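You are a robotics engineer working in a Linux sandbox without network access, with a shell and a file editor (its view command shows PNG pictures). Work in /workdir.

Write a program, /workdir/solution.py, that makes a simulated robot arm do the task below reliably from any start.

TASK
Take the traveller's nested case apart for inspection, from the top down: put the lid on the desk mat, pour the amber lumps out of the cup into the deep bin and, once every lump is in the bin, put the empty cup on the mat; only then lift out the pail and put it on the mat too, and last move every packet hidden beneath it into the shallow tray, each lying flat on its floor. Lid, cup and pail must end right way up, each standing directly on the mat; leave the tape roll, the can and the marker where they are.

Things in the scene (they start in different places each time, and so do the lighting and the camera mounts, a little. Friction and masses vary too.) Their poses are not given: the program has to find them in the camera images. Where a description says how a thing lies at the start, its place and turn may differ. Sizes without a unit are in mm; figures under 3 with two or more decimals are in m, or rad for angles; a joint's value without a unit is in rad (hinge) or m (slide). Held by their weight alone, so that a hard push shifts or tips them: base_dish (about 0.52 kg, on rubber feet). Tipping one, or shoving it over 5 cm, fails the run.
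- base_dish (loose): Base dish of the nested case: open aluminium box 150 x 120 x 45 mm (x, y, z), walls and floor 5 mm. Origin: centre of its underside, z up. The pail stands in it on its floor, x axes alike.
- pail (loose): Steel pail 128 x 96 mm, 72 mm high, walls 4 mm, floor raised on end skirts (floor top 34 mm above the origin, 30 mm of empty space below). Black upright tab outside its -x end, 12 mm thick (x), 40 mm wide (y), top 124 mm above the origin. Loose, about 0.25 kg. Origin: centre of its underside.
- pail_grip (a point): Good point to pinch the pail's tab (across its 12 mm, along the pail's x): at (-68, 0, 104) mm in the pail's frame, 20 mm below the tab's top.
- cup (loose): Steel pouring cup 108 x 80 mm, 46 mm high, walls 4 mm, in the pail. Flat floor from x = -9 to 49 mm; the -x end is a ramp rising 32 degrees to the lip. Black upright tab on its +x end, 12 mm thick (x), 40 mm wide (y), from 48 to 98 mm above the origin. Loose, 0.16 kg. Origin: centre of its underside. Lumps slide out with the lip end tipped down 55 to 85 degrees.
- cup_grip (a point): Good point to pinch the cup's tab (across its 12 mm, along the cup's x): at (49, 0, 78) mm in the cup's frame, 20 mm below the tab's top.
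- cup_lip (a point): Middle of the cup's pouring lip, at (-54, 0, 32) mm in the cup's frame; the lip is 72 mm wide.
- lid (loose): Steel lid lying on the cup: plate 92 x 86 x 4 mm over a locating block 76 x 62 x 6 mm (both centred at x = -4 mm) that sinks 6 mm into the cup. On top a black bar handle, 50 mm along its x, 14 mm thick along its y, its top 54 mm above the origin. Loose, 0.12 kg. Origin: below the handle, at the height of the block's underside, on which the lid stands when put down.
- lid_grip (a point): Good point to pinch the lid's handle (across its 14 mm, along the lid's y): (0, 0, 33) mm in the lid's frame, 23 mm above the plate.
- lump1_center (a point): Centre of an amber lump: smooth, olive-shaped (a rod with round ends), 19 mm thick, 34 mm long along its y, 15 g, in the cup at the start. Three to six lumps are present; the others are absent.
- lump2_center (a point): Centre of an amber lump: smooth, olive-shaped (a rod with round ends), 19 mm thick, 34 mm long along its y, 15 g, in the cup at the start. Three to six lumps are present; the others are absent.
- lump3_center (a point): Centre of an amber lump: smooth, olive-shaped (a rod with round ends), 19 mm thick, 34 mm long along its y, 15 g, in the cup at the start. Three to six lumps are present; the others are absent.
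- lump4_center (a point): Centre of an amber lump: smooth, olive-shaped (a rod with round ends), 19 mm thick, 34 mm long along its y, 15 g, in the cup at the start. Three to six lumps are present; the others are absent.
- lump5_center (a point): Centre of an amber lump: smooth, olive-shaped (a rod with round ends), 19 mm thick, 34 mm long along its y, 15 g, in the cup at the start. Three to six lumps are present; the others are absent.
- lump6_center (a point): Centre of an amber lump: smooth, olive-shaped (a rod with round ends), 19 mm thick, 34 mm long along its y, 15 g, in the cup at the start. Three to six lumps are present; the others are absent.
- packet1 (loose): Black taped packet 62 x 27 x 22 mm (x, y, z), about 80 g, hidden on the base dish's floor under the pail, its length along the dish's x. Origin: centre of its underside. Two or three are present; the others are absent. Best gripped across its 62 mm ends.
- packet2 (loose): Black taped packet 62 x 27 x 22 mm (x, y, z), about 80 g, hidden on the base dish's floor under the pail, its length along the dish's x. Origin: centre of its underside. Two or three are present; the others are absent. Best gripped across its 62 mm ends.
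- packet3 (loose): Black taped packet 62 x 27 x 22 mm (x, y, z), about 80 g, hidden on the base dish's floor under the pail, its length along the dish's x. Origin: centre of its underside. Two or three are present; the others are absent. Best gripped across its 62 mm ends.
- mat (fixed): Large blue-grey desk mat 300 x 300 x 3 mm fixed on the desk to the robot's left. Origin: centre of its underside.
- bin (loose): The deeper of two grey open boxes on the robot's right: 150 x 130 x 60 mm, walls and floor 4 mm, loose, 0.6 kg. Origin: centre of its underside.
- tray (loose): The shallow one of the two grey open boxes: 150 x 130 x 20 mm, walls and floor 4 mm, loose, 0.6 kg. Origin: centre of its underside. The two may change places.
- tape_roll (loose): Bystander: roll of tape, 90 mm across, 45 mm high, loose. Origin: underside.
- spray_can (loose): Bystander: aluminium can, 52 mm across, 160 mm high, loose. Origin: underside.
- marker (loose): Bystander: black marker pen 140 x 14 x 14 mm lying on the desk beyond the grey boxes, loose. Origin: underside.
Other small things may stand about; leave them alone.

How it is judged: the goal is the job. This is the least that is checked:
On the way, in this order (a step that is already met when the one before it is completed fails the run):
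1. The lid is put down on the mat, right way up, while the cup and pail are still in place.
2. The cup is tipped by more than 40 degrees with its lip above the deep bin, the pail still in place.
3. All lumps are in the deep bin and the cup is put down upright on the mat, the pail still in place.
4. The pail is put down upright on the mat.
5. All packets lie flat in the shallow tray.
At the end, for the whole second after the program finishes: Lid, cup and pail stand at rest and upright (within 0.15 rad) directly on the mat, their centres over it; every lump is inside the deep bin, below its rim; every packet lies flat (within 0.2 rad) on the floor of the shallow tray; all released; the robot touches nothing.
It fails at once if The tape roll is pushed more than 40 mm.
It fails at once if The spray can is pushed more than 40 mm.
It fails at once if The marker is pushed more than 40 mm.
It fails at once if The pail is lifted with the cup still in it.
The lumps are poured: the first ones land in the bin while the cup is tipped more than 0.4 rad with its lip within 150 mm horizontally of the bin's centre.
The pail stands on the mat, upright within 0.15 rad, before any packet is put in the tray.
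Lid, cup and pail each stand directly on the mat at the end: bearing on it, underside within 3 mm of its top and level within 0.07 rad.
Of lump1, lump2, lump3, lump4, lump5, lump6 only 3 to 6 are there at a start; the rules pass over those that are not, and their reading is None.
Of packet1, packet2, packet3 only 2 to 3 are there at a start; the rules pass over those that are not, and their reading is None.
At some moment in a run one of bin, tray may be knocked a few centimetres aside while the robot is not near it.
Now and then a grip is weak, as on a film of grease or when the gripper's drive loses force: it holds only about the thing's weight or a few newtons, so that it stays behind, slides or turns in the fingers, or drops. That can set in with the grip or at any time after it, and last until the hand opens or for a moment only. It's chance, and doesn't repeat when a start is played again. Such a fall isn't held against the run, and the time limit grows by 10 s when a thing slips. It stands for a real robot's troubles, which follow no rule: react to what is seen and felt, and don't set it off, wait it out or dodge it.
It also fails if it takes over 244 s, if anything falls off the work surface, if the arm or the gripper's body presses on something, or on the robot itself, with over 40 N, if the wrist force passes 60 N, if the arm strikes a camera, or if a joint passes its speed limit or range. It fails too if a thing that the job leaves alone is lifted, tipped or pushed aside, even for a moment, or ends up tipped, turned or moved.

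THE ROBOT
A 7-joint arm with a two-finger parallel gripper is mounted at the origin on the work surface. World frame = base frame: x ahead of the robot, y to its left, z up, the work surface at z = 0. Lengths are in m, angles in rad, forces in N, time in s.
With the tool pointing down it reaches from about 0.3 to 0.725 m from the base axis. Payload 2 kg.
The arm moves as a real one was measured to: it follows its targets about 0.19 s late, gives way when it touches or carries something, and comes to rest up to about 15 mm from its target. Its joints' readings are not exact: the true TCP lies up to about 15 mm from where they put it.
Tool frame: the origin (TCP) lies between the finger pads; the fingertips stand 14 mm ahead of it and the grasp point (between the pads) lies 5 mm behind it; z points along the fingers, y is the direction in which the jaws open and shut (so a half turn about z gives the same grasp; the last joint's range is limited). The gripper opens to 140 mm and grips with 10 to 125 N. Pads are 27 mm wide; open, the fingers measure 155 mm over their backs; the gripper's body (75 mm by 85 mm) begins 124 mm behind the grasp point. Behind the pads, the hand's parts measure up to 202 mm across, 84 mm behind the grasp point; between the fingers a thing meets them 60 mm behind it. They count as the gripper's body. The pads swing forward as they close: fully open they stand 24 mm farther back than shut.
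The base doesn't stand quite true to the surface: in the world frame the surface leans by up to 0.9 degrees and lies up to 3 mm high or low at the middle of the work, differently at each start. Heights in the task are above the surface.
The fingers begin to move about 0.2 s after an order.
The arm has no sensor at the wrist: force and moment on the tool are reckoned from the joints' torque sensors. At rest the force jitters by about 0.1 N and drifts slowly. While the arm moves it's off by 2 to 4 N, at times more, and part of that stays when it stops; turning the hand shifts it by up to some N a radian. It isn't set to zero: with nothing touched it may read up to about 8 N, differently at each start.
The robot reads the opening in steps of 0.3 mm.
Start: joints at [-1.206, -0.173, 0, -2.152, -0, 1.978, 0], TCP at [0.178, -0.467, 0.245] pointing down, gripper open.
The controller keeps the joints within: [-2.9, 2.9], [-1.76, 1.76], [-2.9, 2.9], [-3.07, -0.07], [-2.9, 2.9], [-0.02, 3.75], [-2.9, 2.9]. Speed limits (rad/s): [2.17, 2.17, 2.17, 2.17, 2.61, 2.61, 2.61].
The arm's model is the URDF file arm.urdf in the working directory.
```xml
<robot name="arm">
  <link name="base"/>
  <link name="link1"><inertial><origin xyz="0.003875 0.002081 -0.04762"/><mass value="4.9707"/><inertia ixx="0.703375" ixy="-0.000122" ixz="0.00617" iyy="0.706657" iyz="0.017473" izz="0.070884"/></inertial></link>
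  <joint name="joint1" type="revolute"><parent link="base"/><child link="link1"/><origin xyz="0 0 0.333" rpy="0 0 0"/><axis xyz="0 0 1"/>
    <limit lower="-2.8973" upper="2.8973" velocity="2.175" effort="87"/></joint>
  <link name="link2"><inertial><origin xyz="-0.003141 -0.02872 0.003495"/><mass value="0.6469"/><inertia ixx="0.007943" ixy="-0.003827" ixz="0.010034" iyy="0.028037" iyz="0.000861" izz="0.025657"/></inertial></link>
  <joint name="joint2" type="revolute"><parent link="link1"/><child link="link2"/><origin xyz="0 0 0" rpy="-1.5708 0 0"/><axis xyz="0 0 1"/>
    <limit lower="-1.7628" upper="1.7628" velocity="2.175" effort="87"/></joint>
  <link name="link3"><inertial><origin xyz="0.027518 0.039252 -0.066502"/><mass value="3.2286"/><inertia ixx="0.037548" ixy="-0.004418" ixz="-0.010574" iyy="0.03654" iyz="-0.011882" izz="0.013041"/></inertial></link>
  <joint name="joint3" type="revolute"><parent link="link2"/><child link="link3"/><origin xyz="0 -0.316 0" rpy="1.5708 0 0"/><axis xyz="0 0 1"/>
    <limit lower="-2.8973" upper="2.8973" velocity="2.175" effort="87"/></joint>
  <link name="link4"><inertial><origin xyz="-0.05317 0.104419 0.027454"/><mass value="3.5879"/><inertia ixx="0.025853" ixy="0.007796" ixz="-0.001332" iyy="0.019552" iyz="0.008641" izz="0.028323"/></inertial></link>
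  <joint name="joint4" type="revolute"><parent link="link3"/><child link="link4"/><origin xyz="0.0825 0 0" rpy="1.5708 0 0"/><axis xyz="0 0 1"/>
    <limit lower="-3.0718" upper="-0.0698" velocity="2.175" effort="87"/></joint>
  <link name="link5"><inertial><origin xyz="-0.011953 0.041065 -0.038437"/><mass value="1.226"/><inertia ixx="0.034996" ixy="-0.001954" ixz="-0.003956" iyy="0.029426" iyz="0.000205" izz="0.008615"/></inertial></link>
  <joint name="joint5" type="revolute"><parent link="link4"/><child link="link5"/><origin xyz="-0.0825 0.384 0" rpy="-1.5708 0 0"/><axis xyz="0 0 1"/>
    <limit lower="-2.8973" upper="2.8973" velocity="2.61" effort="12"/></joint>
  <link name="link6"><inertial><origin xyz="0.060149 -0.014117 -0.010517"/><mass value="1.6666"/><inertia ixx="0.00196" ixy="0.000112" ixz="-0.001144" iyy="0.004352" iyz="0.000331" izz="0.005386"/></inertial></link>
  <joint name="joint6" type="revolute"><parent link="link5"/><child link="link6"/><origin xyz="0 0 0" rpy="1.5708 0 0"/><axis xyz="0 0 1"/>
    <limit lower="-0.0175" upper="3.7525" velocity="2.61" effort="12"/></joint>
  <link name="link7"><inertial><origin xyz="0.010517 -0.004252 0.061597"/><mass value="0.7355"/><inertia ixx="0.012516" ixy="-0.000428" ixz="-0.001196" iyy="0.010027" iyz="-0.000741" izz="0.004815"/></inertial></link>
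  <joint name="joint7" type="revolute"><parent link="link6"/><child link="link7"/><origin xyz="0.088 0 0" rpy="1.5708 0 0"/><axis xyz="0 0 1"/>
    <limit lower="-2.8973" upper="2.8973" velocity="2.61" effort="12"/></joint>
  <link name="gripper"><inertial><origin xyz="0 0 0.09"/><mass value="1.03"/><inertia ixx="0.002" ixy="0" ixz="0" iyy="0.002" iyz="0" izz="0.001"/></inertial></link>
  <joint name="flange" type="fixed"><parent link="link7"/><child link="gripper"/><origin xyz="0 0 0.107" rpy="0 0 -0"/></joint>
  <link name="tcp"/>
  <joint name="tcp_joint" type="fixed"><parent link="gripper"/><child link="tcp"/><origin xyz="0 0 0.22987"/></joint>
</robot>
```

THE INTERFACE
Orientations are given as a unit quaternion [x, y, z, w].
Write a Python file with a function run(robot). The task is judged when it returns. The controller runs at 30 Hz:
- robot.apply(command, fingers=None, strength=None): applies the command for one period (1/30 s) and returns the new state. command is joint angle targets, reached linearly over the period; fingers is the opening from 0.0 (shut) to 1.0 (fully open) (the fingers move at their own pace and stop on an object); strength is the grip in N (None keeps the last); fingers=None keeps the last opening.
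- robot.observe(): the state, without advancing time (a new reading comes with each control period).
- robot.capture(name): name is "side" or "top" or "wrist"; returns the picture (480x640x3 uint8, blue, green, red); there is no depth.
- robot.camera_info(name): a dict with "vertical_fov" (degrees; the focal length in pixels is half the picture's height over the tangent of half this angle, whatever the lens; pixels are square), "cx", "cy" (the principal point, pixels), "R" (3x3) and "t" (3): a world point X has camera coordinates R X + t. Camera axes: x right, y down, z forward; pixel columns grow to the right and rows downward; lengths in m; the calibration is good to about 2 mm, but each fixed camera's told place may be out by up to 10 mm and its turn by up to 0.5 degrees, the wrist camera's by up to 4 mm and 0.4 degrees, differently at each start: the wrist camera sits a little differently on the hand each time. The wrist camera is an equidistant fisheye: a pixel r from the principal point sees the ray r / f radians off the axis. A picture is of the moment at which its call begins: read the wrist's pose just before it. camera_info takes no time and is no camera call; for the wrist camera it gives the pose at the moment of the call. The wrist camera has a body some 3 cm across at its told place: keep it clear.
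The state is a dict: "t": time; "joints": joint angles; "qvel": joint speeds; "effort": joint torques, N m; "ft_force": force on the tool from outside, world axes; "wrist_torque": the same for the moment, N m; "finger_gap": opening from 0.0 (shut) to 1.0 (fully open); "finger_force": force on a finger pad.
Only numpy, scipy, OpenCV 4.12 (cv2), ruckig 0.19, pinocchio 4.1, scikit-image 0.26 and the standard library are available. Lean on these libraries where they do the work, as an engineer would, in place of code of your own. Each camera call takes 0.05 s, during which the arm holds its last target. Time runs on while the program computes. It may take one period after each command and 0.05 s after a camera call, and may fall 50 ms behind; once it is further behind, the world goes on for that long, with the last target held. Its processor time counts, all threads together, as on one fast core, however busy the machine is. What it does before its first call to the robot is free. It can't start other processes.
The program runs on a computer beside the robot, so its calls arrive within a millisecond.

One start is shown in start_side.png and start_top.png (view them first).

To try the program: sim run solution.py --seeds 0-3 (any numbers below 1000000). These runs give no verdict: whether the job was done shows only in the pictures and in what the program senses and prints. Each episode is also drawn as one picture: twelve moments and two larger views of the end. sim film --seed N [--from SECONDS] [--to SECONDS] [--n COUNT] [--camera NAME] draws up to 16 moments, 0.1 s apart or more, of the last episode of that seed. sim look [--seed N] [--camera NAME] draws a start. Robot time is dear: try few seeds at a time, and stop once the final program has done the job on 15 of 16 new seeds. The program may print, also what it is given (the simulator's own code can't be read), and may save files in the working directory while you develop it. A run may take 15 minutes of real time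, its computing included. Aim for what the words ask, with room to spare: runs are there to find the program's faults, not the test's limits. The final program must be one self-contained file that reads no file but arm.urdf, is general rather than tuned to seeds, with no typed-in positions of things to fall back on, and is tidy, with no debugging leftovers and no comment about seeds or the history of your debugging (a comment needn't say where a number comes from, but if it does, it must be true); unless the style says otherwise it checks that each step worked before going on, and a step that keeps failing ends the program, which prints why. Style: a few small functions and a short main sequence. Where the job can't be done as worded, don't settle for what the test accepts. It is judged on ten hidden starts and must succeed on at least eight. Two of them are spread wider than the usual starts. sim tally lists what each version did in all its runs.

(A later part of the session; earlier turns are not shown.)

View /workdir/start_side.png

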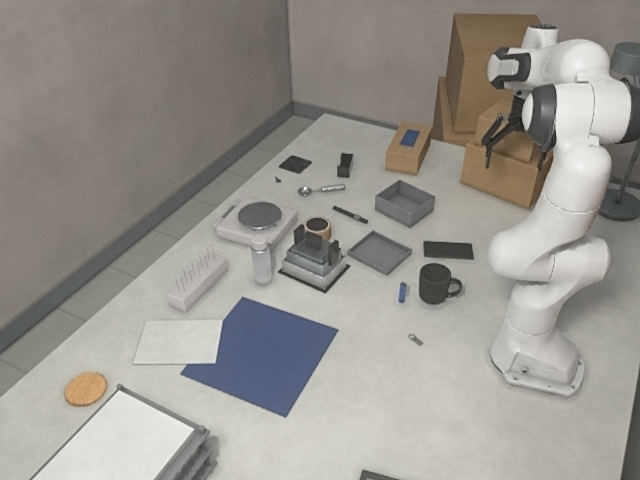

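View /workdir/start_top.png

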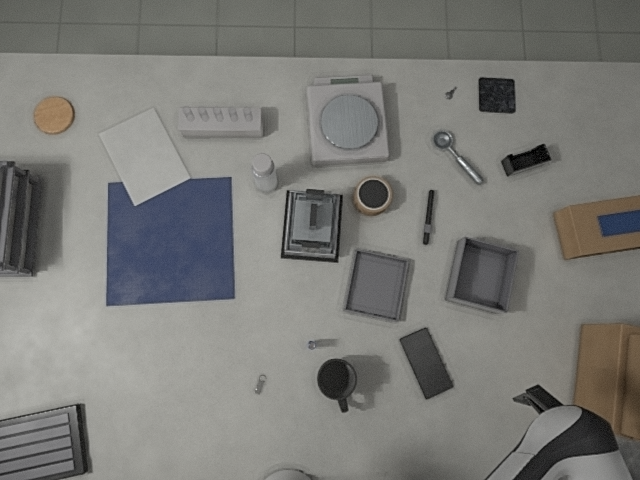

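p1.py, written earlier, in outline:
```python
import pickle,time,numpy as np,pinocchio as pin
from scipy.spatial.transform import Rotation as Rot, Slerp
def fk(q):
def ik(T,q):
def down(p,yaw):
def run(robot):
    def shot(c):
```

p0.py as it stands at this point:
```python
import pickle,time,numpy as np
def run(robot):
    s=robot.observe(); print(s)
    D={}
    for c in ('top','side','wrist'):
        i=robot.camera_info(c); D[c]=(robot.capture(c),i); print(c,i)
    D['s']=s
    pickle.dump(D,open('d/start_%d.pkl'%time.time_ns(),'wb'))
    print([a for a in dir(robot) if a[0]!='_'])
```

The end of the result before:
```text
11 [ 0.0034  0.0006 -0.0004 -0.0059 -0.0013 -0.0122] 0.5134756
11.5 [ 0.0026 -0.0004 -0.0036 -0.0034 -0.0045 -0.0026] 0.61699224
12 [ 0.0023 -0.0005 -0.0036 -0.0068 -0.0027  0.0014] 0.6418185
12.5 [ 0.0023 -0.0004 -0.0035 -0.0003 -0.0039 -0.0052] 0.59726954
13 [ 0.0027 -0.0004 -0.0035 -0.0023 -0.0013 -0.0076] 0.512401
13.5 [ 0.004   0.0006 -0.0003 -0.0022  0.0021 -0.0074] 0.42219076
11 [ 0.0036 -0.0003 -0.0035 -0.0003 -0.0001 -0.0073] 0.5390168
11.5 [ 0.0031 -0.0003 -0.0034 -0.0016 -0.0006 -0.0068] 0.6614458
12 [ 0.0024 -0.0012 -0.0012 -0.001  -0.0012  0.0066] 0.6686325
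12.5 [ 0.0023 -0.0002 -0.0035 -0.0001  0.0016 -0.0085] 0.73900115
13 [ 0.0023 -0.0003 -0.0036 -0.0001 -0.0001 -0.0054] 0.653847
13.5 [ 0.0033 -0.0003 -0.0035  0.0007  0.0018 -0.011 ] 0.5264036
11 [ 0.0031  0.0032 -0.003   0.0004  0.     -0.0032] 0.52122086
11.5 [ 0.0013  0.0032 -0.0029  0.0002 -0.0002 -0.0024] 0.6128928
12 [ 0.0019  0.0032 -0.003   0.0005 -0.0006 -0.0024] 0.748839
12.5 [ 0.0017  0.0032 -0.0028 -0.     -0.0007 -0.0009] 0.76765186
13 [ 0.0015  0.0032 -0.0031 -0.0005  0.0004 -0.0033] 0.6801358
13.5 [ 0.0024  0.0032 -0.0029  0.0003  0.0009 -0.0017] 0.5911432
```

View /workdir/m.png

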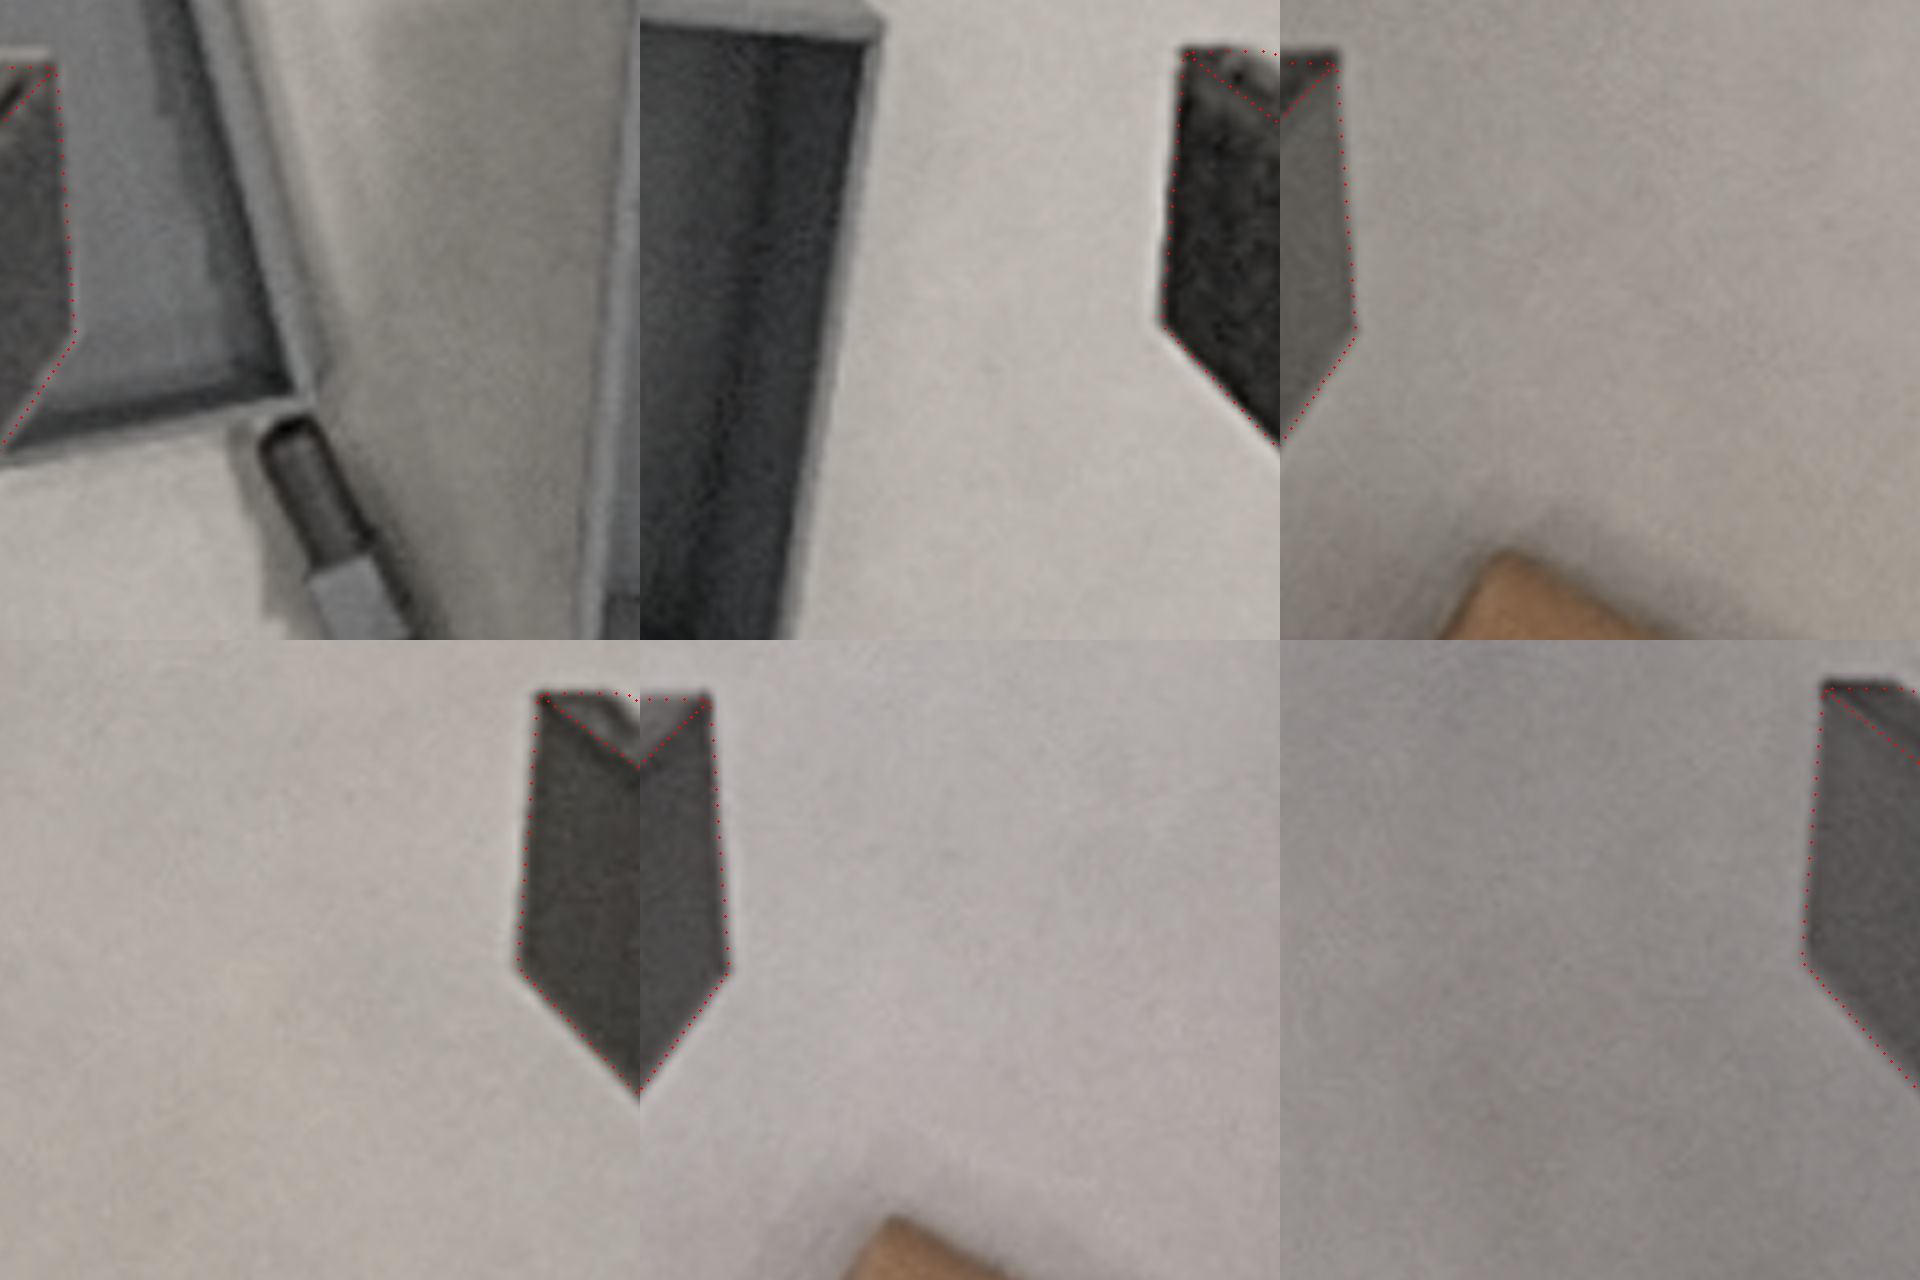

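```bash
cd /workdir; sed -i '/print(\[a/d; s/; print(s)//; s/; print(c,i)//' p0.py; sim run p0.py --seeds 2-17 | tail -1
sed -i 's/^OPEN_PADS.*/OPEN_PADS = Shape([(-12.4, 12.4, 70, 76.5, -70, -10), (-12.4, 12.4, -76.5, -70, -70, -10)], 1.5)/' b_models.py
cat > d_find.py <<'E'
def dark_spots(top, z):
    """Places in reach, on the plane at height z, whose surroundings are darker than the desk."""
    spots = grid(np.arange(0.2, 0.85, 0.005), np.arange(-0.7, 0.7, 0.005), [z])
    radius = np.hypot(spots[:, 0], spots[:, 1])
    spots = spots[(radius > 0.3) & (radius < 0.8)]
    pixels = top.project(spots)
    desk = np.percentile(top.lookup(top.grey, pixels), 60)
    dark = (top.grey < 0.85 * desk) & (cv2.cvtColor(top.image, cv2.COLOR_BGR2HSV)[..., 1] < 90)
    return spots[top.lookup(cv2.blur(np.float32(dark), (41, 41)), pixels) > 0.75] * (1, 1, 0)


def spot(shape, top, spots, turns, tries=5):
    """The pose and quality of the best match for an upright shape among the spots."""
    middle = np.median(spots, axis=0)
    scores = scan(shape, pose(*middle), spots - middle, turns, [top], (), 3.0)
    fits = []
    for _ in range(tries):
        row, col = np.unravel_index(scores.argmax(), scores.shape)
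        fits.append(locate(shape, pose(*spots[col], turns[row]), [top], reach=0.006, tries=1))
        scores[np.ix_(abs(turns - turns[row]) < 0.3, np.linalg.norm(spots - spots[col], axis=1) < 0.03)] = -1
    return max(fits, key=lambda fit: fit[1])
E
cat > t3.py <<'E'
import pickle,time,glob
for f in 'a_head b_models c_vision d_find dbg'.split(): exec(open(f+'.py').read())
from p1 import fk
LINK=[(0,480),(0,296),(185,296),(185,345),(485,345),(485,296),(640,296),(640,480)]
def tv(im,i,q):
    H=fk(q);i=dict(i);i['t']=i['t']+i['R']@H[:3,3];i['R']=i['R']@H[:3,:3];return View(im,i,LINK)
ims=[]
for p in sorted(glob.glob('d/start*')):
    d=pickle.load(open(p,'rb'))
    T,q=locate(OPEN_PADS,np.eye(4),[tv(*d['wrist'],d['s']['joints'])],reach=.006,turn=0,step=.001,tries=3);print(T[:3,3]*1000,q,end=' ')
    t=time.time();top=View(*d['top']);sp=dark_spots(top,.05);n=len(sp)
    C,q=spot(CASE,top,sp,span(np.pi,.1));print(n,show(C),round(q,2),end=' ');it=[(CASE,C)]
    for k in range(2):
        sp=sp[np.linalg.norm(sp-it[-1][1][:3,3],axis=1)>.11]
        f=[spot(s,top,sp,span(np.pi/2,.1),3) for s in (BIN,TRAY)];j=int(f[1][1]>f[0][1]);it.append(((BIN,TRAY)[j],f[j][0]));print('BT'[j],show(f[j][0]),'%.2f %.2f'%(f[0][1],f[1][1]),end=' ')
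    print(round(time.time()-t,1))
    ims.append(draw(top,it,size=480,r=190))
sheet(ims,5)
E
python t3.py
```

View /workdir/m.png

```text
16 run
[ 2.0998 -0.3234 -3.4335] 0.8468143 2419 (661.5 117.5 -5.2 yaw 0.020 tilt 0.011) 0.67 T (511.6 -407.7 -6.6 yaw 0.203 tilt 0.001) 0.63 0.69 T (563.1 -216.6 -14.9 yaw -0.105 tilt 0.001) 0.53 0.63 3.8
[ 1.406   3.2088 -2.7837] 0.8781103 5881 (601.0 84.8 -13.3 yaw 0.304 tilt 0.008) 0.69 B (530.5 -440.5 -0.4 yaw -0.181 tilt 0.001) 0.71 0.70 T (581.3 -149.7 12.0 yaw 0.179 tilt 0.000) 0.66 0.68 8.0
[ 2.6637 -0.3551 -1.796 ] 0.6912082 2342 (504.6 39.9 0.7 yaw -0.253 tilt 0.011) 0.71 T (430.2 -144.6 -1.0 yaw -0.168 tilt 0.000) 0.68 0.72 T (504.6 -448.5 -11.4 yaw -0.120 tilt 0.000) 0.62 0.65 4.6
[-0.2666  0.554  -4.027 ] 0.7668707 2152 (520.9 -286.1 20.5 yaw 0.093 tilt 0.002) 0.48 T (436.8 -109.4 5.3 yaw 0.004 tilt 0.000) 0.68 0.74 B (607.0 36.6 7.4 yaw -1.468 tilt 0.001) 0.56 0.52 4.7
[-3.0126 -0.5727 -0.8589] 0.7313917 1970 (660.9 -58.0 -21.6 yaw -0.295 tilt 0.010) 0.67 T (479.7 -353.9 -11.4 yaw -0.068 tilt 0.000) 0.65 0.69 T (455.6 -103.3 -1.8 yaw 0.361 tilt 0.000) 0.65 0.67 3.6
[-1.039   0.5268  0.5757] 0.729355 2012 (498.1 53.1 -12.8 yaw -0.177 tilt 0.003) 0.69 T (504.9 -166.7 -9.8 yaw 0.402 tilt 0.001) 0.65 0.67 B (566.0 -337.5 6.8 yaw -0.114 tilt 0.001) 0.65 0.62 3.7
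[ 0.2537 -0.6423 -5.1571] 0.77967316 3411 (663.1 -70.3 -3.2 yaw -0.298 tilt 0.002) 0.67 B (508.4 -459.4 0.4 yaw 0.132 tilt 0.000) 0.68 0.65 T (436.9 -150.5 0.3 yaw 0.175 tilt 0.000) 0.61 0.65 6.4
[ 0.6285  1.8354 -1.7045] 0.6305212 1839 (462.8 -189.1 10.7 yaw -2.769 tilt 0.005) 0.5 B (435.3 -432.2 -9.6 yaw 0.014 tilt 0.001) 0.65 0.63 T (574.8 -19.4 -13.4 yaw -0.185 tilt 0.000) 0.63 0.65 4.2
[-0.3925 -1.2737 -3.1616] 0.7732116 1854 (684.3 3.1 -15.8 yaw 0.052 tilt 0.003) 0.72 T (432.4 -131.3 0.9 yaw 0.045 tilt 0.000) 0.67 0.72 B (508.0 -337.7 -13.2 yaw 0.095 tilt 0.001) 0.66 0.65 3.1
[ 1.1494  2.0173 -1.3124] 0.66376513 3052 (645.5 61.3 -11.5 yaw 0.190 tilt 0.002) 0.69 T (522.0 -265.5 -7.4 yaw -0.314 tilt 0.000) 0.63 0.69 T (200.7 555.3 -0.7 yaw -1.312 tilt 0.000) 0.27 0.29 5.6
[ 1.7404  3.0175 -0.5569] 0.7495552 5377 (536.8 -21.4 -5.2 yaw -0.162 tilt 0.008) 0.71 T (505.4 -316.2 -4.6 yaw -0.205 tilt 0.001) 0.64 0.67 T (388.2 -451.8 -4.1 yaw -0.277 tilt 0.001) 0.63 0.64 9.3
[ 2.8998 -1.1766 -1.0825] 0.7599432 1981 (550.0 78.7 -7.3 yaw -0.034 tilt 0.003) 0.69 B (566.3 -330.9 4.3 yaw -0.122 tilt 0.002) 0.70 0.67 T (452.2 -122.0 -1.4 yaw 0.454 tilt 0.000) 0.62 0.68 3.1
[-0.5763 -1.8866 -4.2118] 0.68405926 1815 (559.6 19.5 9.0 yaw -0.153 tilt 0.005) 0.52 T (577.8 -174.2 -6.8 yaw 0.032 tilt 0.001) 0.67 0.68 T (489.1 -449.9 1.7 yaw 0.103 tilt 0.000) 0.67 0.67 3.4
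[-1.0134  1.0439 -0.4321] 0.55890006 2052 (502.7 118.3 2.8 yaw -0.081 tilt 0.005) 0.52 T (539.7 -230.5 14.3 yaw -0.062 tilt 0.000) 0.61 0.64 T (205.4 548.6 1.3 yaw -1.375 tilt 0.000) 0.22 0.28 3.8
[ 1.3761 -0.1107 -2.6652] 0.7318801 1883 (597.7 14.0 -2.2 yaw 3.114 tilt 0.002) 0.49 T (421.2 -89.8 5.9 yaw 0.179 tilt 0.000) 0.66 0.67 T (475.1 -257.8 -13.6 yaw 0.196 tilt 0.000) 0.62 0.63 3.3
[-0.2453  4.8442 -2.9997] 0.6726671 2305 (411.0 -400.5 18.1 yaw -0.050 tilt 0.007) 0.39 T (497.7 -201.2 13.6 yaw -0.109 tilt 0.000) 0.59 0.64 T (405.3 160.0 -1.5 yaw -1.419 tilt 0.001) 0.45 0.50 3.8
[ 2.1092  0.9674 -4.0113] 0.74111265 2464 (489.5 -5.9 -2.9 yaw -0.052 tilt 0.006) 0.71 T (391.8 -179.8 4.3 yaw -0.166 tilt 0.000) 0.65 0.68 T (452.1 -378.7 -4.2 yaw -0.022 tilt 0.000) 0.63 0.67 3.6
[-2.3588  1.1747 -4.301 ] 0.783989 2159 (647.0 -44.6 -8.5 yaw -0.204 tilt 0.008) 0.69 T (499.1 -389.2 0.6 yaw -0.254 tilt 0.000) 0.66 0.69 T (409.6 -132.8 5.4 yaw 0.240 tilt 0.000) 0.66 0.68 3.8
```

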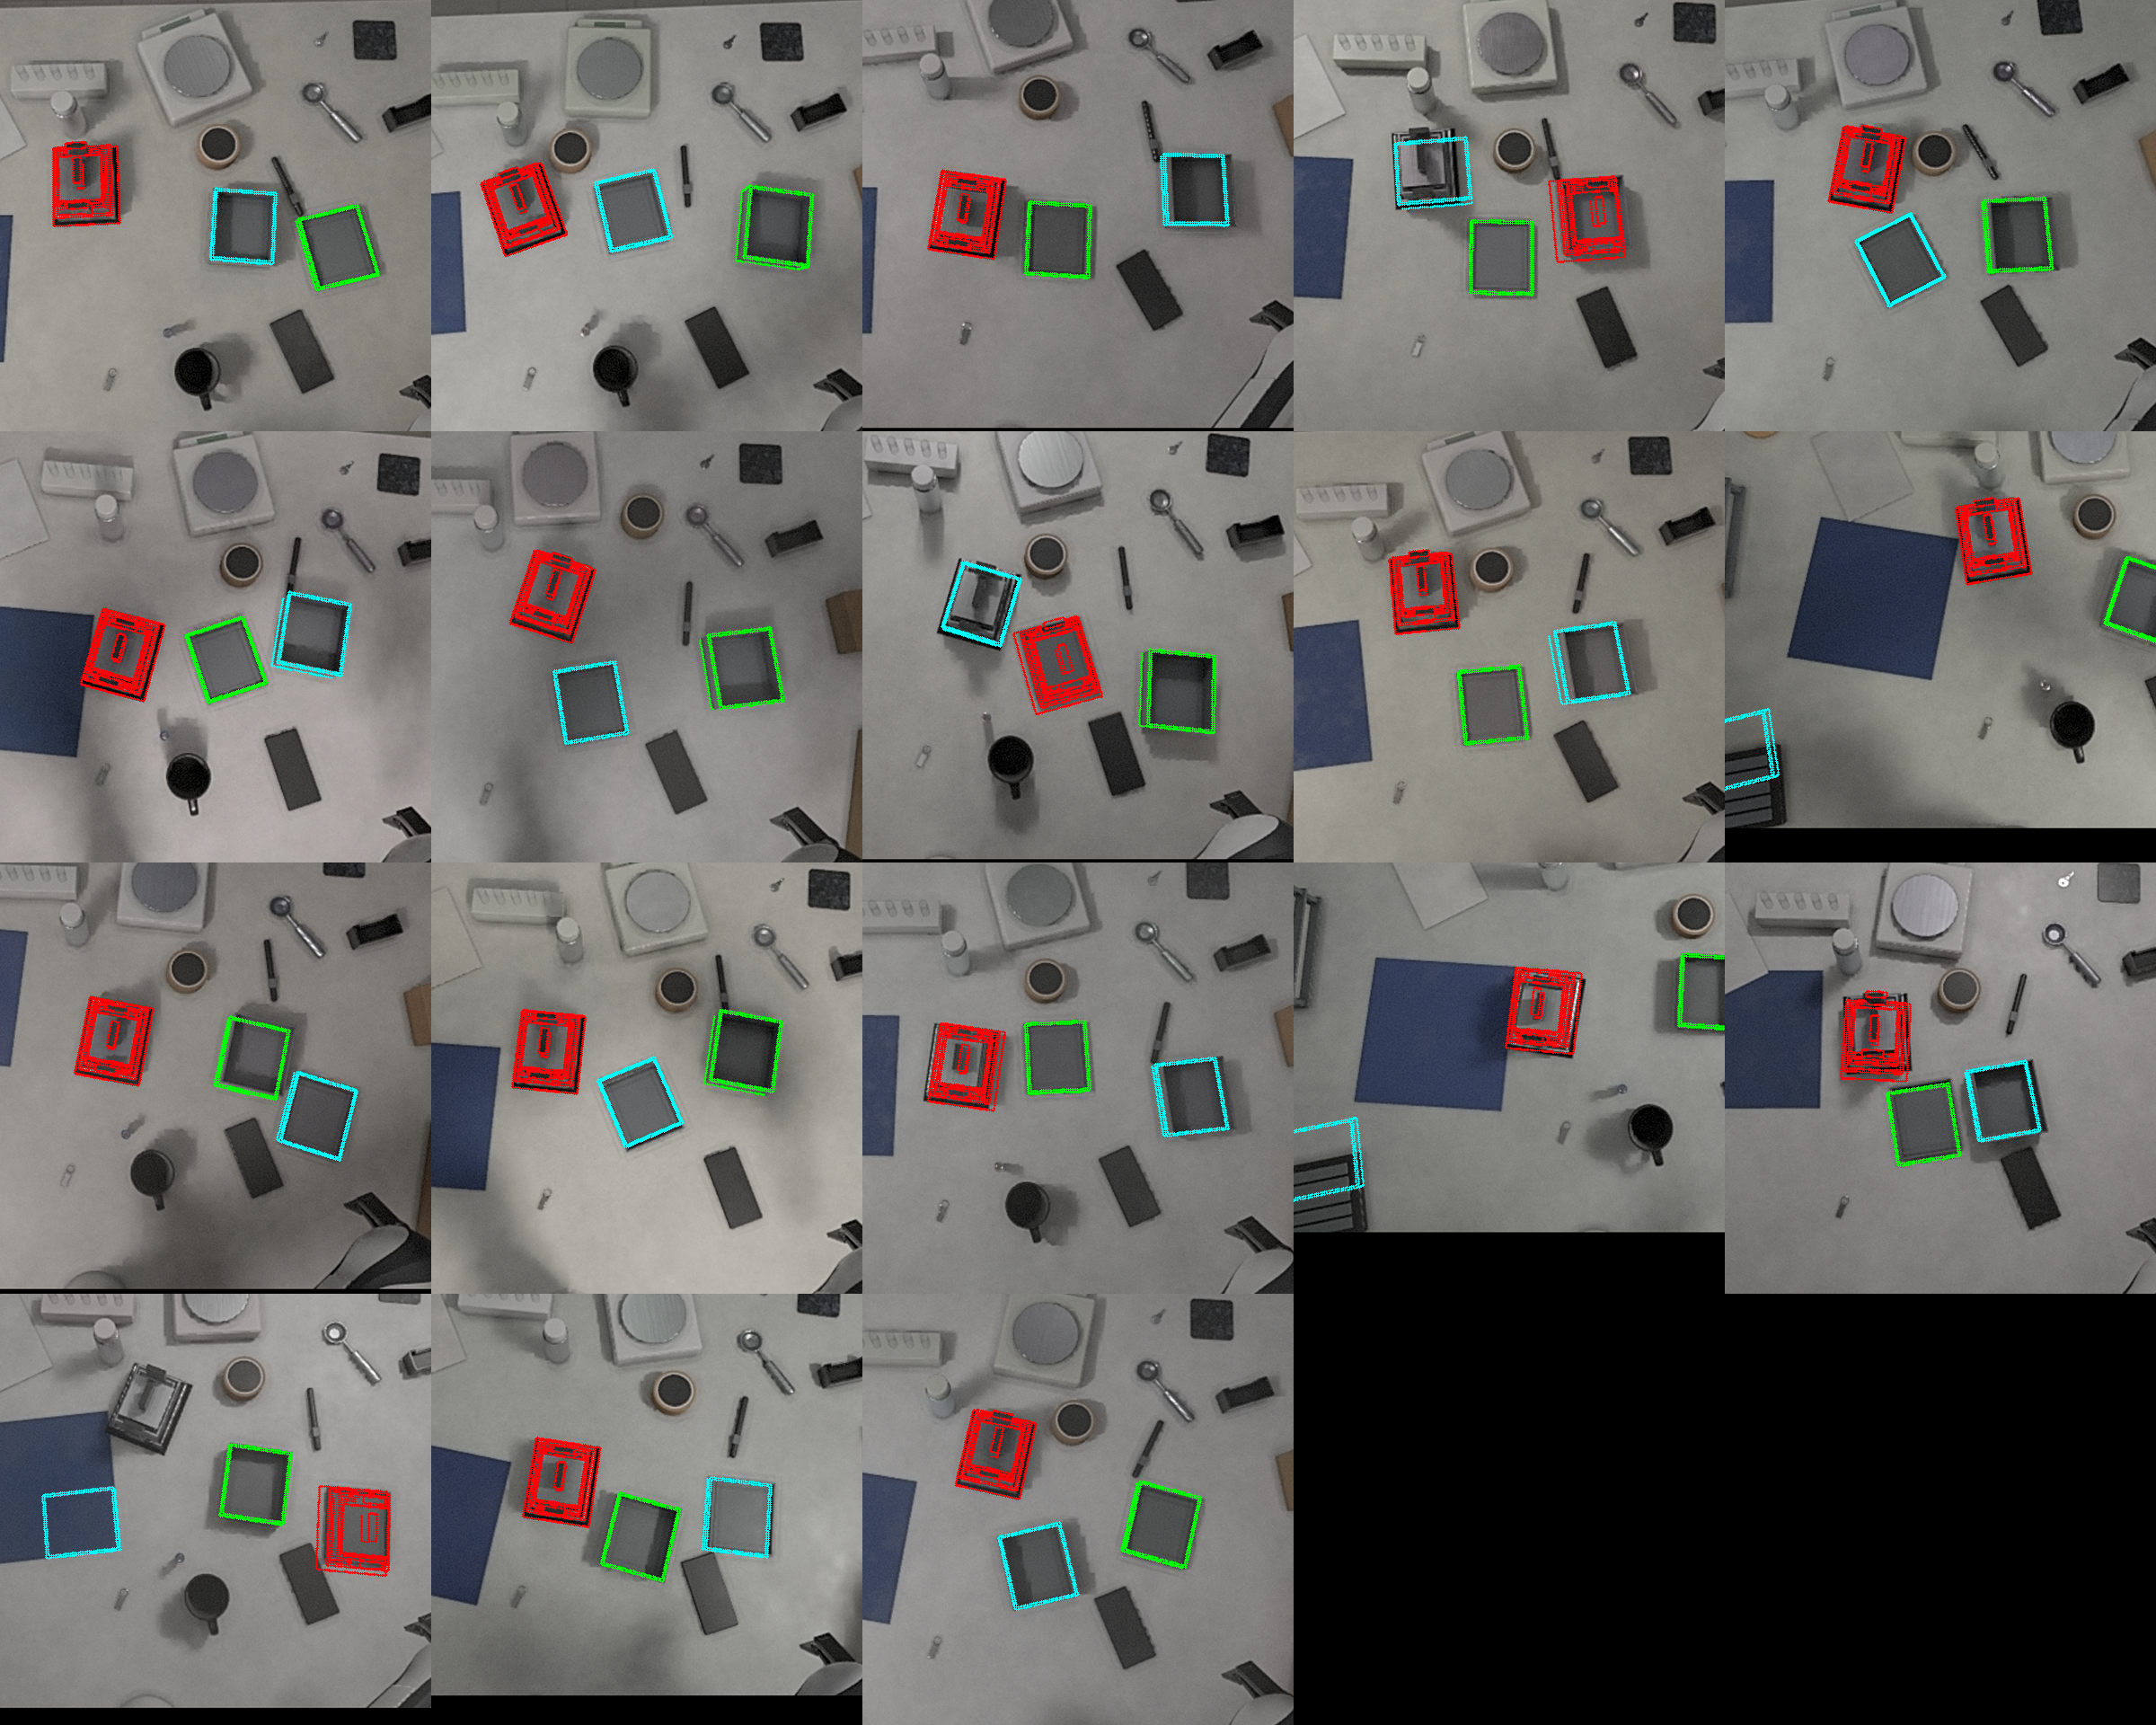

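```bash
cd /workdir; sed -i 's/^OPEN_PADS.*/OPEN_PADS = Shape([(-12.4, 12.4, 70.8, 77, -70, -10), (-12.4, 12.4, -77, -70.8, -70, -10)], 1.5)/' b_models.py
cat > d_find.py <<'E'
def box_outlines(top, count=7):
    """Poses of the likeliest outlines, within reach, of the size of the case and the boxes."""
    spots = grid(np.arange(0.2, 0.85, 0.007), np.arange(-0.7, 0.6, 0.007), [0])
    spots = spots[abs(np.linalg.norm(spots, axis=1) - 0.56) < 0.25]
    middle, turns = spots.mean(0), np.arange(-10, 10) * np.pi / 20
    scores = scan(Shape([(-74, 74, -63, 63, 35, 36)]), pose(*middle), spots - middle, turns, [top], (), 5.0, 40)
    found = []
    for _ in range(count):
        row, col = np.unravel_index(scores.argmax(), scores.shape)
        found.append(pose(*spots[col], turns[row]))
        scores[:, np.linalg.norm(spots - spots[col], axis=1) < 0.1] = -1
    return found


def best_fit(shape, guesses, views, screens=(), **search):
    return max((locate(shape, T, views, screens, **search) for T in guesses), key=lambda fit: fit[1])


def turned(T, count):
    return [T @ pose(yaw=k * np.pi / 2) for k in range(count)]
E
cat > t3.py <<'E'
import pickle,time,glob
for f in 'a_head b_models c_vision d_find dbg'.split(): exec(open(f+'.py').read())
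ims=[]
for p in sorted(glob.glob('d/start*')):
    d=pickle.load(open(p,'rb'))
    t=time.time();top=View(*d['top']);side=View(*d['side']);O=box_outlines(top);print('--',round(time.time()-t,1))
    it=[]
    for o in O[:5]:
        r=[]
        for s,n in((CASE,4),(BIN,2),(TRAY,2)):
            T,q=best_fit(s,turned(o,n),[top],reach=.018,step=.003,turn=.15,tries=1)
            T0=pose(T[0,3],T[1,3],0,yaw_of(T))
            X,q2=locate(s,T0,[side],reach=.03,step=.003,turn=.05,tries=2);r.append((q+q2,s,T,q,q2))
        print('%.2f %.2f'%tuple(o[:2,3]),' | '.join('%.2f %.2f %5.2f'%(a[3],a[4],yaw_of(a[2])) for a in r))
        b=max(r,key=lambda a:a[0])
        if len(it)<3: it.append(b[1:3])
    print(round(time.time()-t,1))
    ims.append(draw(top,it,size=420,r=190))
sheet(ims,5)
E
python t3.py
```

```text
-- 1.4
0.51 -0.40 0.43 0.24  0.20 | 0.62 0.29  0.21 | 0.71 0.67  0.20
0.66 0.11 0.67 0.63  0.02 | 0.68 0.56  0.01 | 0.71 0.55  0.01
0.56 -0.21 0.44 0.30  3.04 | 0.55 0.76 -0.12 | 0.64 0.63 -0.10
0.37 0.34 0.18 0.10 -1.54 | 0.37 0.24 -0.04 | 0.42 0.29 -0.03
0.38 0.49 0.22 0.06  1.54 | 0.33 0.13 -0.03 | 0.35 0.18 -1.61
7.5
-- 0.7
0.54 -0.45 0.47 0.34 -0.18 | 0.71 0.78 -0.18 | 0.70 0.63 -0.18
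0.59 0.08 0.70 0.62  0.30 | 0.72 0.54  0.30 | 0.65 0.48  0.31
0.58 -0.15 0.40 0.18 -2.96 | 0.67 0.39  0.18 | 0.69 0.65  0.18
0.71 -0.14 0.22 0.16  3.13 | 0.32 0.27  1.49 | 0.36 0.34  0.11
0.21 -0.70 0.26 0.22 -0.30 | 0.32 0.29 -0.29 | 0.41 0.45 -0.20
6.6
-- 1.1
0.43 -0.14 0.53 0.20 -0.17 | 0.68 0.24 -0.17 | 0.72 0.72 -0.17
0.50 -0.45 0.41 0.33 -0.08 | 0.63 0.75 -0.12 | 0.62 0.56 -0.11
0.51 0.04 0.71 0.65 -0.25 | 0.77 0.59 -0.25 | 0.74 0.55 -0.25
0.54 0.45 0.26 0.09 -1.69 | 0.33 0.24  3.05 | 0.30 0.32  1.40
0.51 0.29 0.22 0.04  1.45 | 0.36 0.09 -0.10 | 0.41 0.24 -0.10
8.4
-- 1.1
0.44 -0.10 0.44 0.21 -0.05 | 0.65 0.38  0.00 | 0.74 0.70  0.00
0.53 -0.29 0.48 0.36  0.09 | 0.65 0.72  0.10 | 0.72 0.54  0.09
0.62 0.06 0.68 0.62  0.11 | 0.75 0.57  0.10 | 0.74 0.57  0.10
0.58 0.43 0.21 0.10 -1.64 | 0.24 0.25 -0.02 | 0.25 0.28 -1.60
0.41 0.29 0.17 0.09 -1.44 | 0.38 0.15 -1.60 | 0.45 0.29 -1.60
7.0
-- 0.8
0.66 -0.06 0.65 0.62 -0.29 | 0.75 0.55 -0.30 | 0.72 0.51 -0.30
0.45 -0.10 0.44 0.25  0.37 | 0.65 0.42  0.37 | 0.68 0.74  0.36
0.48 -0.34 0.42 0.31  3.06 | 0.61 0.78 -0.07 | 0.69 0.53 -0.07
0.70 -0.16 0.24 0.25 -3.10 | 0.35 0.35  0.06 | 0.34 0.33  0.05
0.44 0.22 0.21 0.08  3.05 | 0.39 0.14 -0.09 | 0.47 0.28 -0.09
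7.0
-- 0.8
0.50 0.05 0.69 0.63 -0.18 | 0.75 0.54 -0.19 | 0.73 0.51 -0.19
0.56 -0.33 0.44 0.38 -0.14 | 0.66 0.78 -0.11 | 0.67 0.61 -0.11
0.51 -0.16 0.45 0.34 -2.74 | 0.59 0.41  0.43 | 0.67 0.66  0.40
0.74 0.33 0.25 0.14  2.06 | 0.53 0.30 -1.08 | 0.61 0.46 -1.08
0.71 -0.35 0.20 0.26 -1.60 | 0.41 0.34 -0.13 | 0.41 0.40 -0.14
7.7
-- 1.0
0.65 -0.06 0.64 0.54  2.84 | 0.76 0.55 -0.30 | 0.70 0.48 -0.30
0.52 -0.47 0.38 0.40 -3.00 | 0.69 0.76  0.13 | 0.65 0.60  0.14
0.44 -0.15 0.45 0.29 -2.95 | 0.61 0.35  0.19 | 0.64 0.74  0.17
0.74 0.33 0.27 0.11  2.08 | 0.50 0.27 -1.07 | 0.63 0.41 -1.07
0.21 -0.70 0.22 0.15 -0.62 | 0.31 0.25  1.10 | 0.36 0.21 -0.55
7.8
-- 1.2
0.57 -0.01 0.66 0.65 -0.16 | 0.78 0.61 -0.16 | 0.74 0.54 -0.16
0.44 -0.42 0.42 0.30  0.01 | 0.65 0.71  0.01 | 0.67 0.48  0.00
0.47 -0.19 0.51 0.31 -2.78 | 0.57 0.54  0.37 | 0.70 0.66  0.36
0.59 -0.14 0.31 0.22  1.74 | 0.43 0.31 -1.30 | 0.41 0.34 -1.38
0.26 -0.70 0.16 0.19 -0.20 | 0.26 0.23 -0.20 | 0.34 0.28 -0.24
8.5
-- 1.0
0.43 -0.13 0.41 0.23  0.09 | 0.67 0.36  0.05 | 0.74 0.69  0.05
0.68 0.00 0.72 0.67  0.05 | 0.72 0.50  0.05 | 0.67 0.48  0.05
0.51 -0.34 0.39 0.36 -3.11 | 0.67 0.79  0.08 | 0.65 0.62  0.08
0.80 0.01 0.29 0.22  2.00 | 0.35 0.30  0.45 | 0.43 0.29 -1.25
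0.72 -0.12 0.29 0.27 -1.11 | 0.38 0.35 -1.09 | 0.39 0.42 -1.06
8.0
-- 1.1
0.52 -0.24 0.52 0.35 -0.31 | 0.63 0.78 -0.30 | 0.69 0.62 -0.31
0.64 0.06 0.69 0.60  0.19 | 0.71 0.46  0.19 | 0.66 0.49  0.19
0.42 -0.48 0.31 0.20  3.07 | 0.51 0.39  1.49 | 0.68 0.72 -0.08
0.24 -0.70 0.23 0.12  2.59 | 0.34 0.19 -0.41 | 0.40 0.26 -0.50
0.77 0.11 0.26 0.21 -0.02 | 0.38 0.31  0.21 | 0.36 0.22  0.18
8.6
-- 1.0
0.54 -0.02 0.71 0.59 -0.16 | 0.73 0.53 -0.17 | 0.77 0.57 -0.17
0.38 -0.44 0.48 0.19 -0.29 | 0.64 0.22 -0.30 | 0.66 0.64 -0.28
0.50 -0.32 0.42 0.35 -0.21 | 0.62 0.75 -0.20 | 0.61 0.66 -0.21
0.20 -0.69 0.26 0.27 -0.22 | 0.27 0.38  1.32 | 0.34 0.43 -0.22
0.31 -0.70 0.22 0.13  2.98 | 0.33 0.20 -0.02 | 0.32 0.31  0.01
7.4
-- 0.7
0.45 -0.12 0.40 0.19  0.52 | 0.61 0.39  0.46 | 0.68 0.70  0.46
0.55 0.08 0.69 0.63 -0.04 | 0.72 0.55 -0.04 | 0.68 0.56 -0.03
0.56 -0.32 0.47 0.31 -0.13 | 0.70 0.78 -0.12 | 0.66 0.57 -0.12
0.74 0.32 0.28 0.14  2.07 | 0.57 0.30 -1.07 | 0.65 0.44 -1.07
0.73 -0.20 0.24 0.18  0.12 | 0.32 0.26  0.10 | 0.34 0.37  1.68
6.4
-- 1.0
0.55 0.04 0.72 0.65 -0.14 | 0.75 0.58 -0.14 | 0.74 0.52 -0.14
0.57 -0.18 0.41 0.16 -1.54 | 0.59 0.26  0.03 | 0.68 0.62  0.03
0.49 -0.44 0.36 0.34 -3.11 | 0.66 0.69  0.10 | 0.68 0.53  0.10
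0.45 0.40 0.20 0.14 -1.53 | 0.33 0.27 -0.00 | 0.35 0.31 -0.01
0.60 0.39 0.25 0.08 -1.60 | 0.30 0.14  1.55 | 0.32 0.27  1.53
8.0
-- 1.1
0.49 0.11 0.68 0.62 -0.14 | 0.73 0.55 -0.15 | 0.73 0.53 -0.15
0.47 -0.46 0.32 0.18 -0.33 | 0.64 0.29 -0.34 | 0.64 0.75 -0.35
0.54 -0.23 0.46 0.34 -0.08 | 0.61 0.76 -0.04 | 0.65 0.59 -0.05
0.26 -0.70 0.22 0.22  2.85 | 0.35 0.27 -0.36 | 0.38 0.32 -0.37
0.53 0.25 0.27 0.25 -0.02 | 0.34 0.24  3.09 | 0.35 0.28  3.12
8.3
-- 0.9
0.47 -0.27 0.44 0.27  0.05 | 0.63 0.73  0.18 | 0.63 0.57  0.19
0.43 -0.10 0.43 0.35  0.19 | 0.66 0.48  0.18 | 0.66 0.67  0.18
0.61 0.01 0.70 0.64  0.09 | 0.73 0.51  0.09 | 0.65 0.49  0.04
0.25 -0.70 0.16 0.26  2.80 | 0.29 0.29  1.22 | 0.40 0.34 -0.21
0.76 0.20 0.20 0.22 -1.60 | 0.25 0.25  1.43 | 0.23 0.28  1.42
8.0
-- 1.1
0.64 0.04 0.68 0.61 -0.34 | 0.68 0.54 -0.35 | 0.61 0.53 -0.34
0.42 -0.40 0.37 0.21  3.08 | 0.46 0.26 -0.04 | 0.72 0.66 -0.04
0.50 -0.20 0.38 0.34 -0.15 | 0.58 0.69 -0.11 | 0.64 0.63 -0.11
0.77 0.18 0.21 0.22  1.94 | 0.31 0.26 -1.11 | 0.29 0.25  0.47
0.80 0.08 0.19 0.22  1.46 | 0.35 0.25 -1.49 | 0.35 0.25 -1.48
7.5
-- 0.8
0.45 -0.37 0.37 0.20  3.12 | 0.65 0.50 -0.01 | 0.66 0.71 -0.02
0.49 0.00 0.71 0.64 -0.05 | 0.73 0.52 -0.05 | 0.76 0.52 -0.06
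0.39 -0.18 0.43 0.36 -0.17 | 0.64 0.77 -0.17 | 0.63 0.56 -0.17
0.75 0.32 0.23 0.15  2.15 | 0.50 0.27 -1.05 | 0.62 0.49 -1.07
0.32 -0.69 0.20 0.20  1.57 | 0.30 0.25  3.10 | 0.30 0.21  1.51
6.4
-- 1.1
0.49 -0.39 0.41 0.19 -0.20 | 0.59 0.41 -0.26 | 0.69 0.77 -0.25
0.65 -0.05 0.69 0.62 -0.20 | 0.72 0.56 -0.20 | 0.69 0.53 -0.20
0.41 -0.13 0.31 0.22 -1.32 | 0.66 0.75  0.24 | 0.69 0.62  0.24
0.75 -0.09 0.25 0.21 -1.78 | 0.31 0.39  2.77 | 0.31 0.28  1.33
0.43 -0.25 0.24 0.26 -2.92 | 0.41 0.45  0.16 | 0.42 0.44  0.14
7.7
```

```bash
cd /workdir; cat > e_arm.py <<'E'
# ---------------------------------------------------------------- arm

MODEL = pin.buildModelFromUrdf("arm.urdf")
DATA, TCP = MODEL.createData(), MODEL.getFrameId("tcp")
FREE = [0, 1, 3, 4, 5, 6]  # joint 3 stays at zero
RATE = 30
STROKE = 0.14


def forward(q):
    pin.framesForwardKinematics(MODEL, DATA, q)
    return DATA.oMf[TCP].homogeneous.copy()


def inverse(T, q):
    """The joint angles near q that put the tool at T."""
    q = q.copy()
    for _ in range(40):
        error = difference(T, forward(q))
        if abs(error).max() < 1e-4:
            if (q > MODEL.lowerPositionLimit + 0.06).all() and (q < MODEL.upperPositionLimit - 0.06).all():
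                return q
            break
        J = pin.computeFrameJacobian(MODEL, DATA, q, TCP, pin.LOCAL_WORLD_ALIGNED)[:, FREE]
        step = np.linalg.solve(J.T @ J + 1e-6 * np.eye(6), J.T @ error)
        q[FREE] += step * min(1, 0.3 / abs(step).max())
    raise Mishap(f"the tool cannot reach {T[:3, 3].round(3)}")


def down(x, y, z, yaw):
    return pose(x, y, z, yaw, roll=np.pi)


def at_height(T, z):
    return nudged(T, (0, 0, z - T[2, 3], 0, 0, 0))


def twist_of(T):
    """The tool's yaw, counted from the direction in which the arm points."""
    return wrap(yaw_of(T) - np.arctan2(T[1, 3], T[0, 3]))


def line(A, B, count=16):
    """Poses straight from A to B, turning the way that the last joint allows."""
    turn = sum(sign * (twist_of(T) + np.arctan2(T[1, 3], T[0, 3])) for sign, T in ((1, B), (-1, A)))
    rest = difference(nudged(B, (0, 0, 0, 0, 0, -turn)), A)
    return [nudged(nudged(A, u * rest), (0, 0, 0, 0, 0, u * turn)) for u in np.linspace(0, 1, count + 1)[1:]]


E
cat > t4.py <<'E'
for f in 'a_head b_models c_vision e_arm dbg'.split(): exec(open(f+'.py').read())
q0=np.array([-1.206,-.173,0,-2.152,0,1.978,0])
for b in [(.38,-.1),(.45,-.12),(.58,-.15),(.62,-.2),(.4,-.45),(.55,-.47),(.62,-.45),(.33,-.3)]:
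  for rel in (-40,-55,-70,-85,-100):
   for flip in (1,-1):
    psi=np.arctan2(b[1],b[0])+np.radians(rel)
    G=down(.049,0,.075,flip*np.pi/2)
    P=[pose(*b,.085,psi)@pose(x=.02,pitch=-t)@pose(x=.054)@G for t in np.linspace(0,1.3,16)]
    try:
        q=q0
        for T in line(forward(q0),P[0]): q=inverse(T,q)
        Q=[]
        for T in P: q=inverse(T,q);Q.append(q)
        Q=np.array(Q);pin.framesForwardKinematics(MODEL,DATA,q)
        if flip==1: print(b,rel,flip,q.round(2),'trav',abs(np.diff(Q,axis=0)).max().round(2),'j6',DATA.oMi[6].translation.round(2))
    except Mishap: 
        if flip==1:print(b,rel,flip,'no')
E
python t4.py
```

```text
(0.38, -0.1) -40 1 no
(0.38, -0.1) -55 1 [ 0.71 -0.16  0.   -2.77 -1.13  1.63  1.07] trav 0.15 j6 [0.23 0.19 0.37]
(0.38, -0.1) -70 1 [ 0.63  0.06  0.   -2.5  -0.98  1.52  1.08] trav 0.14 j6 [0.31 0.22 0.37]
(0.38, -0.1) -85 1 [ 0.53  0.24  0.   -2.24 -0.85  1.4   1.07] trav 0.14 j6 [0.39 0.23 0.37]
(0.38, -0.1) -100 1 [ 0.42  0.41  0.   -1.97 -0.73  1.26  1.08] trav 0.14 j6 [0.48 0.22 0.37]
(0.45, -0.12) -40 1 [ 0.5  -0.28  0.   -2.9  -1.53  1.86  1.03] trav 0.18 j6 [0.22 0.12 0.37]
(0.45, -0.12) -55 1 [ 0.53 -0.04  0.   -2.63 -1.28  1.71  1.03] trav 0.15 j6 [0.29 0.17 0.37]
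(0.45, -0.12) -70 1 [ 0.5   0.17  0.   -2.35 -1.08  1.56  1.01] trav 0.13 j6 [0.37 0.2  0.37]
(0.45, -0.12) -85 1 [ 0.43  0.37  0.   -2.05 -0.93  1.41  0.99] trav 0.13 j6 [0.46 0.21 0.37]
(0.45, -0.12) -100 1 [ 0.35  0.56  0.   -1.74 -0.81  1.23  0.98] trav 0.13 j6 [0.54 0.2  0.36]
(0.58, -0.15) -40 1 [ 0.25  0.02  0.   -2.57 -1.74  1.99  1.  ] trav 0.19 j6 [0.35 0.09 0.37]
(0.58, -0.15) -55 1 [ 0.33  0.21  0.   -2.31 -1.43  1.81  0.92] trav 0.14 j6 [0.41 0.14 0.36]
(0.58, -0.15) -70 1 [ 0.34  0.42  0.   -1.99 -1.21  1.61  0.86] trav 0.12 j6 [0.49 0.17 0.36]
(0.58, -0.15) -85 1 [ 0.32  0.64  0.   -1.62 -1.05  1.4   0.8 ] trav 0.1 j6 [0.57 0.19 0.36]
(0.58, -0.15) -100 1 [ 0.27  0.94  0.   -1.11 -0.96  1.13  0.72] trav 0.11 j6 [0.66 0.18 0.35]
(0.62, -0.2) -40 1 [ 0.13  0.13  0.   -2.42 -1.78  2.03  0.97] trav 0.21 j6 [0.4  0.05 0.36]
(0.62, -0.2) -55 1 [ 0.21  0.31  0.   -2.16 -1.47  1.84  0.87] trav 0.15 j6 [0.47 0.1  0.36]
(0.62, -0.2) -70 1 [ 0.23  0.52  0.   -1.82 -1.24  1.62  0.79] trav 0.11 j6 [0.55 0.13 0.35]
(0.62, -0.2) -85 1 [ 0.22  0.78  0.   -1.39 -1.09  1.38  0.71] trav 0.1 j6 [0.63 0.14 0.35]
(0.62, -0.2) -100 1 no
(0.4, -0.45) -40 1 [-0.34  0.02  0.   -2.56 -1.74  2.    1.  ] trav 0.19 j6 [ 0.34 -0.12  0.37]
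(0.4, -0.45) -55 1 [-0.27  0.21  0.   -2.3  -1.44  1.81  0.92] trav 0.14 j6 [ 0.42 -0.12  0.36]
(0.4, -0.45) -70 1 [-0.25  0.42  0.   -1.98 -1.21  1.61  0.86] trav 0.12 j6 [ 0.51 -0.13  0.36]
(0.4, -0.45) -85 1 [-0.28  0.65  0.   -1.6  -1.05  1.39  0.8 ] trav 0.1 j6 [ 0.58 -0.17  0.36]
(0.4, -0.45) -100 1 [-0.32  0.95  0.   -1.09 -0.96  1.13  0.71] trav 0.11 j6 [ 0.65 -0.22  0.35]
(0.55, -0.47) -40 1 no
(0.55, -0.47) -55 1 no
(0.55, -0.47) -70 1 [-0.22  0.7   0.   -1.55 -1.27  1.63  0.68] trav 0.18 j6 [ 0.6  -0.13  0.35]
(0.55, -0.47) -85 1 [-0.22  1.06  0.   -0.93 -1.15  1.33  0.52] trav 0.09 j6 [ 0.68 -0.15  0.34]
(0.55, -0.47) -100 1 no
(0.62, -0.45) -40 1 no
(0.62, -0.45) -55 1 no
(0.62, -0.45) -70 1 no
(0.62, -0.45) -85 1 no
(0.62, -0.45) -100 1 no
(0.33, -0.3) -40 1 [ 0.08 -0.32  0.   -2.94 -1.48  1.83  1.03] trav 0.18 j6 [0.24 0.02 0.37]
(0.33, -0.3) -55 1 [ 0.1  -0.07  0.   -2.67 -1.24  1.69  1.04] trav 0.15 j6 [0.33 0.03 0.37]
(0.33, -0.3) -70 1 [ 0.05  0.14  0.   -2.39 -1.06  1.55  1.03] trav 0.14 j6 [0.41 0.02 0.37]
(0.33, -0.3) -85 1 [-0.02  0.33  0.   -2.11 -0.91  1.41  1.01] trav 0.13 j6 [ 0.49 -0.01  0.37]
(0.33, -0.3) -100 1 [-0.11  0.52  0.   -1.8  -0.79  1.24  1.  ] trav 0.13 j6 [ 0.56 -0.06  0.37]
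```

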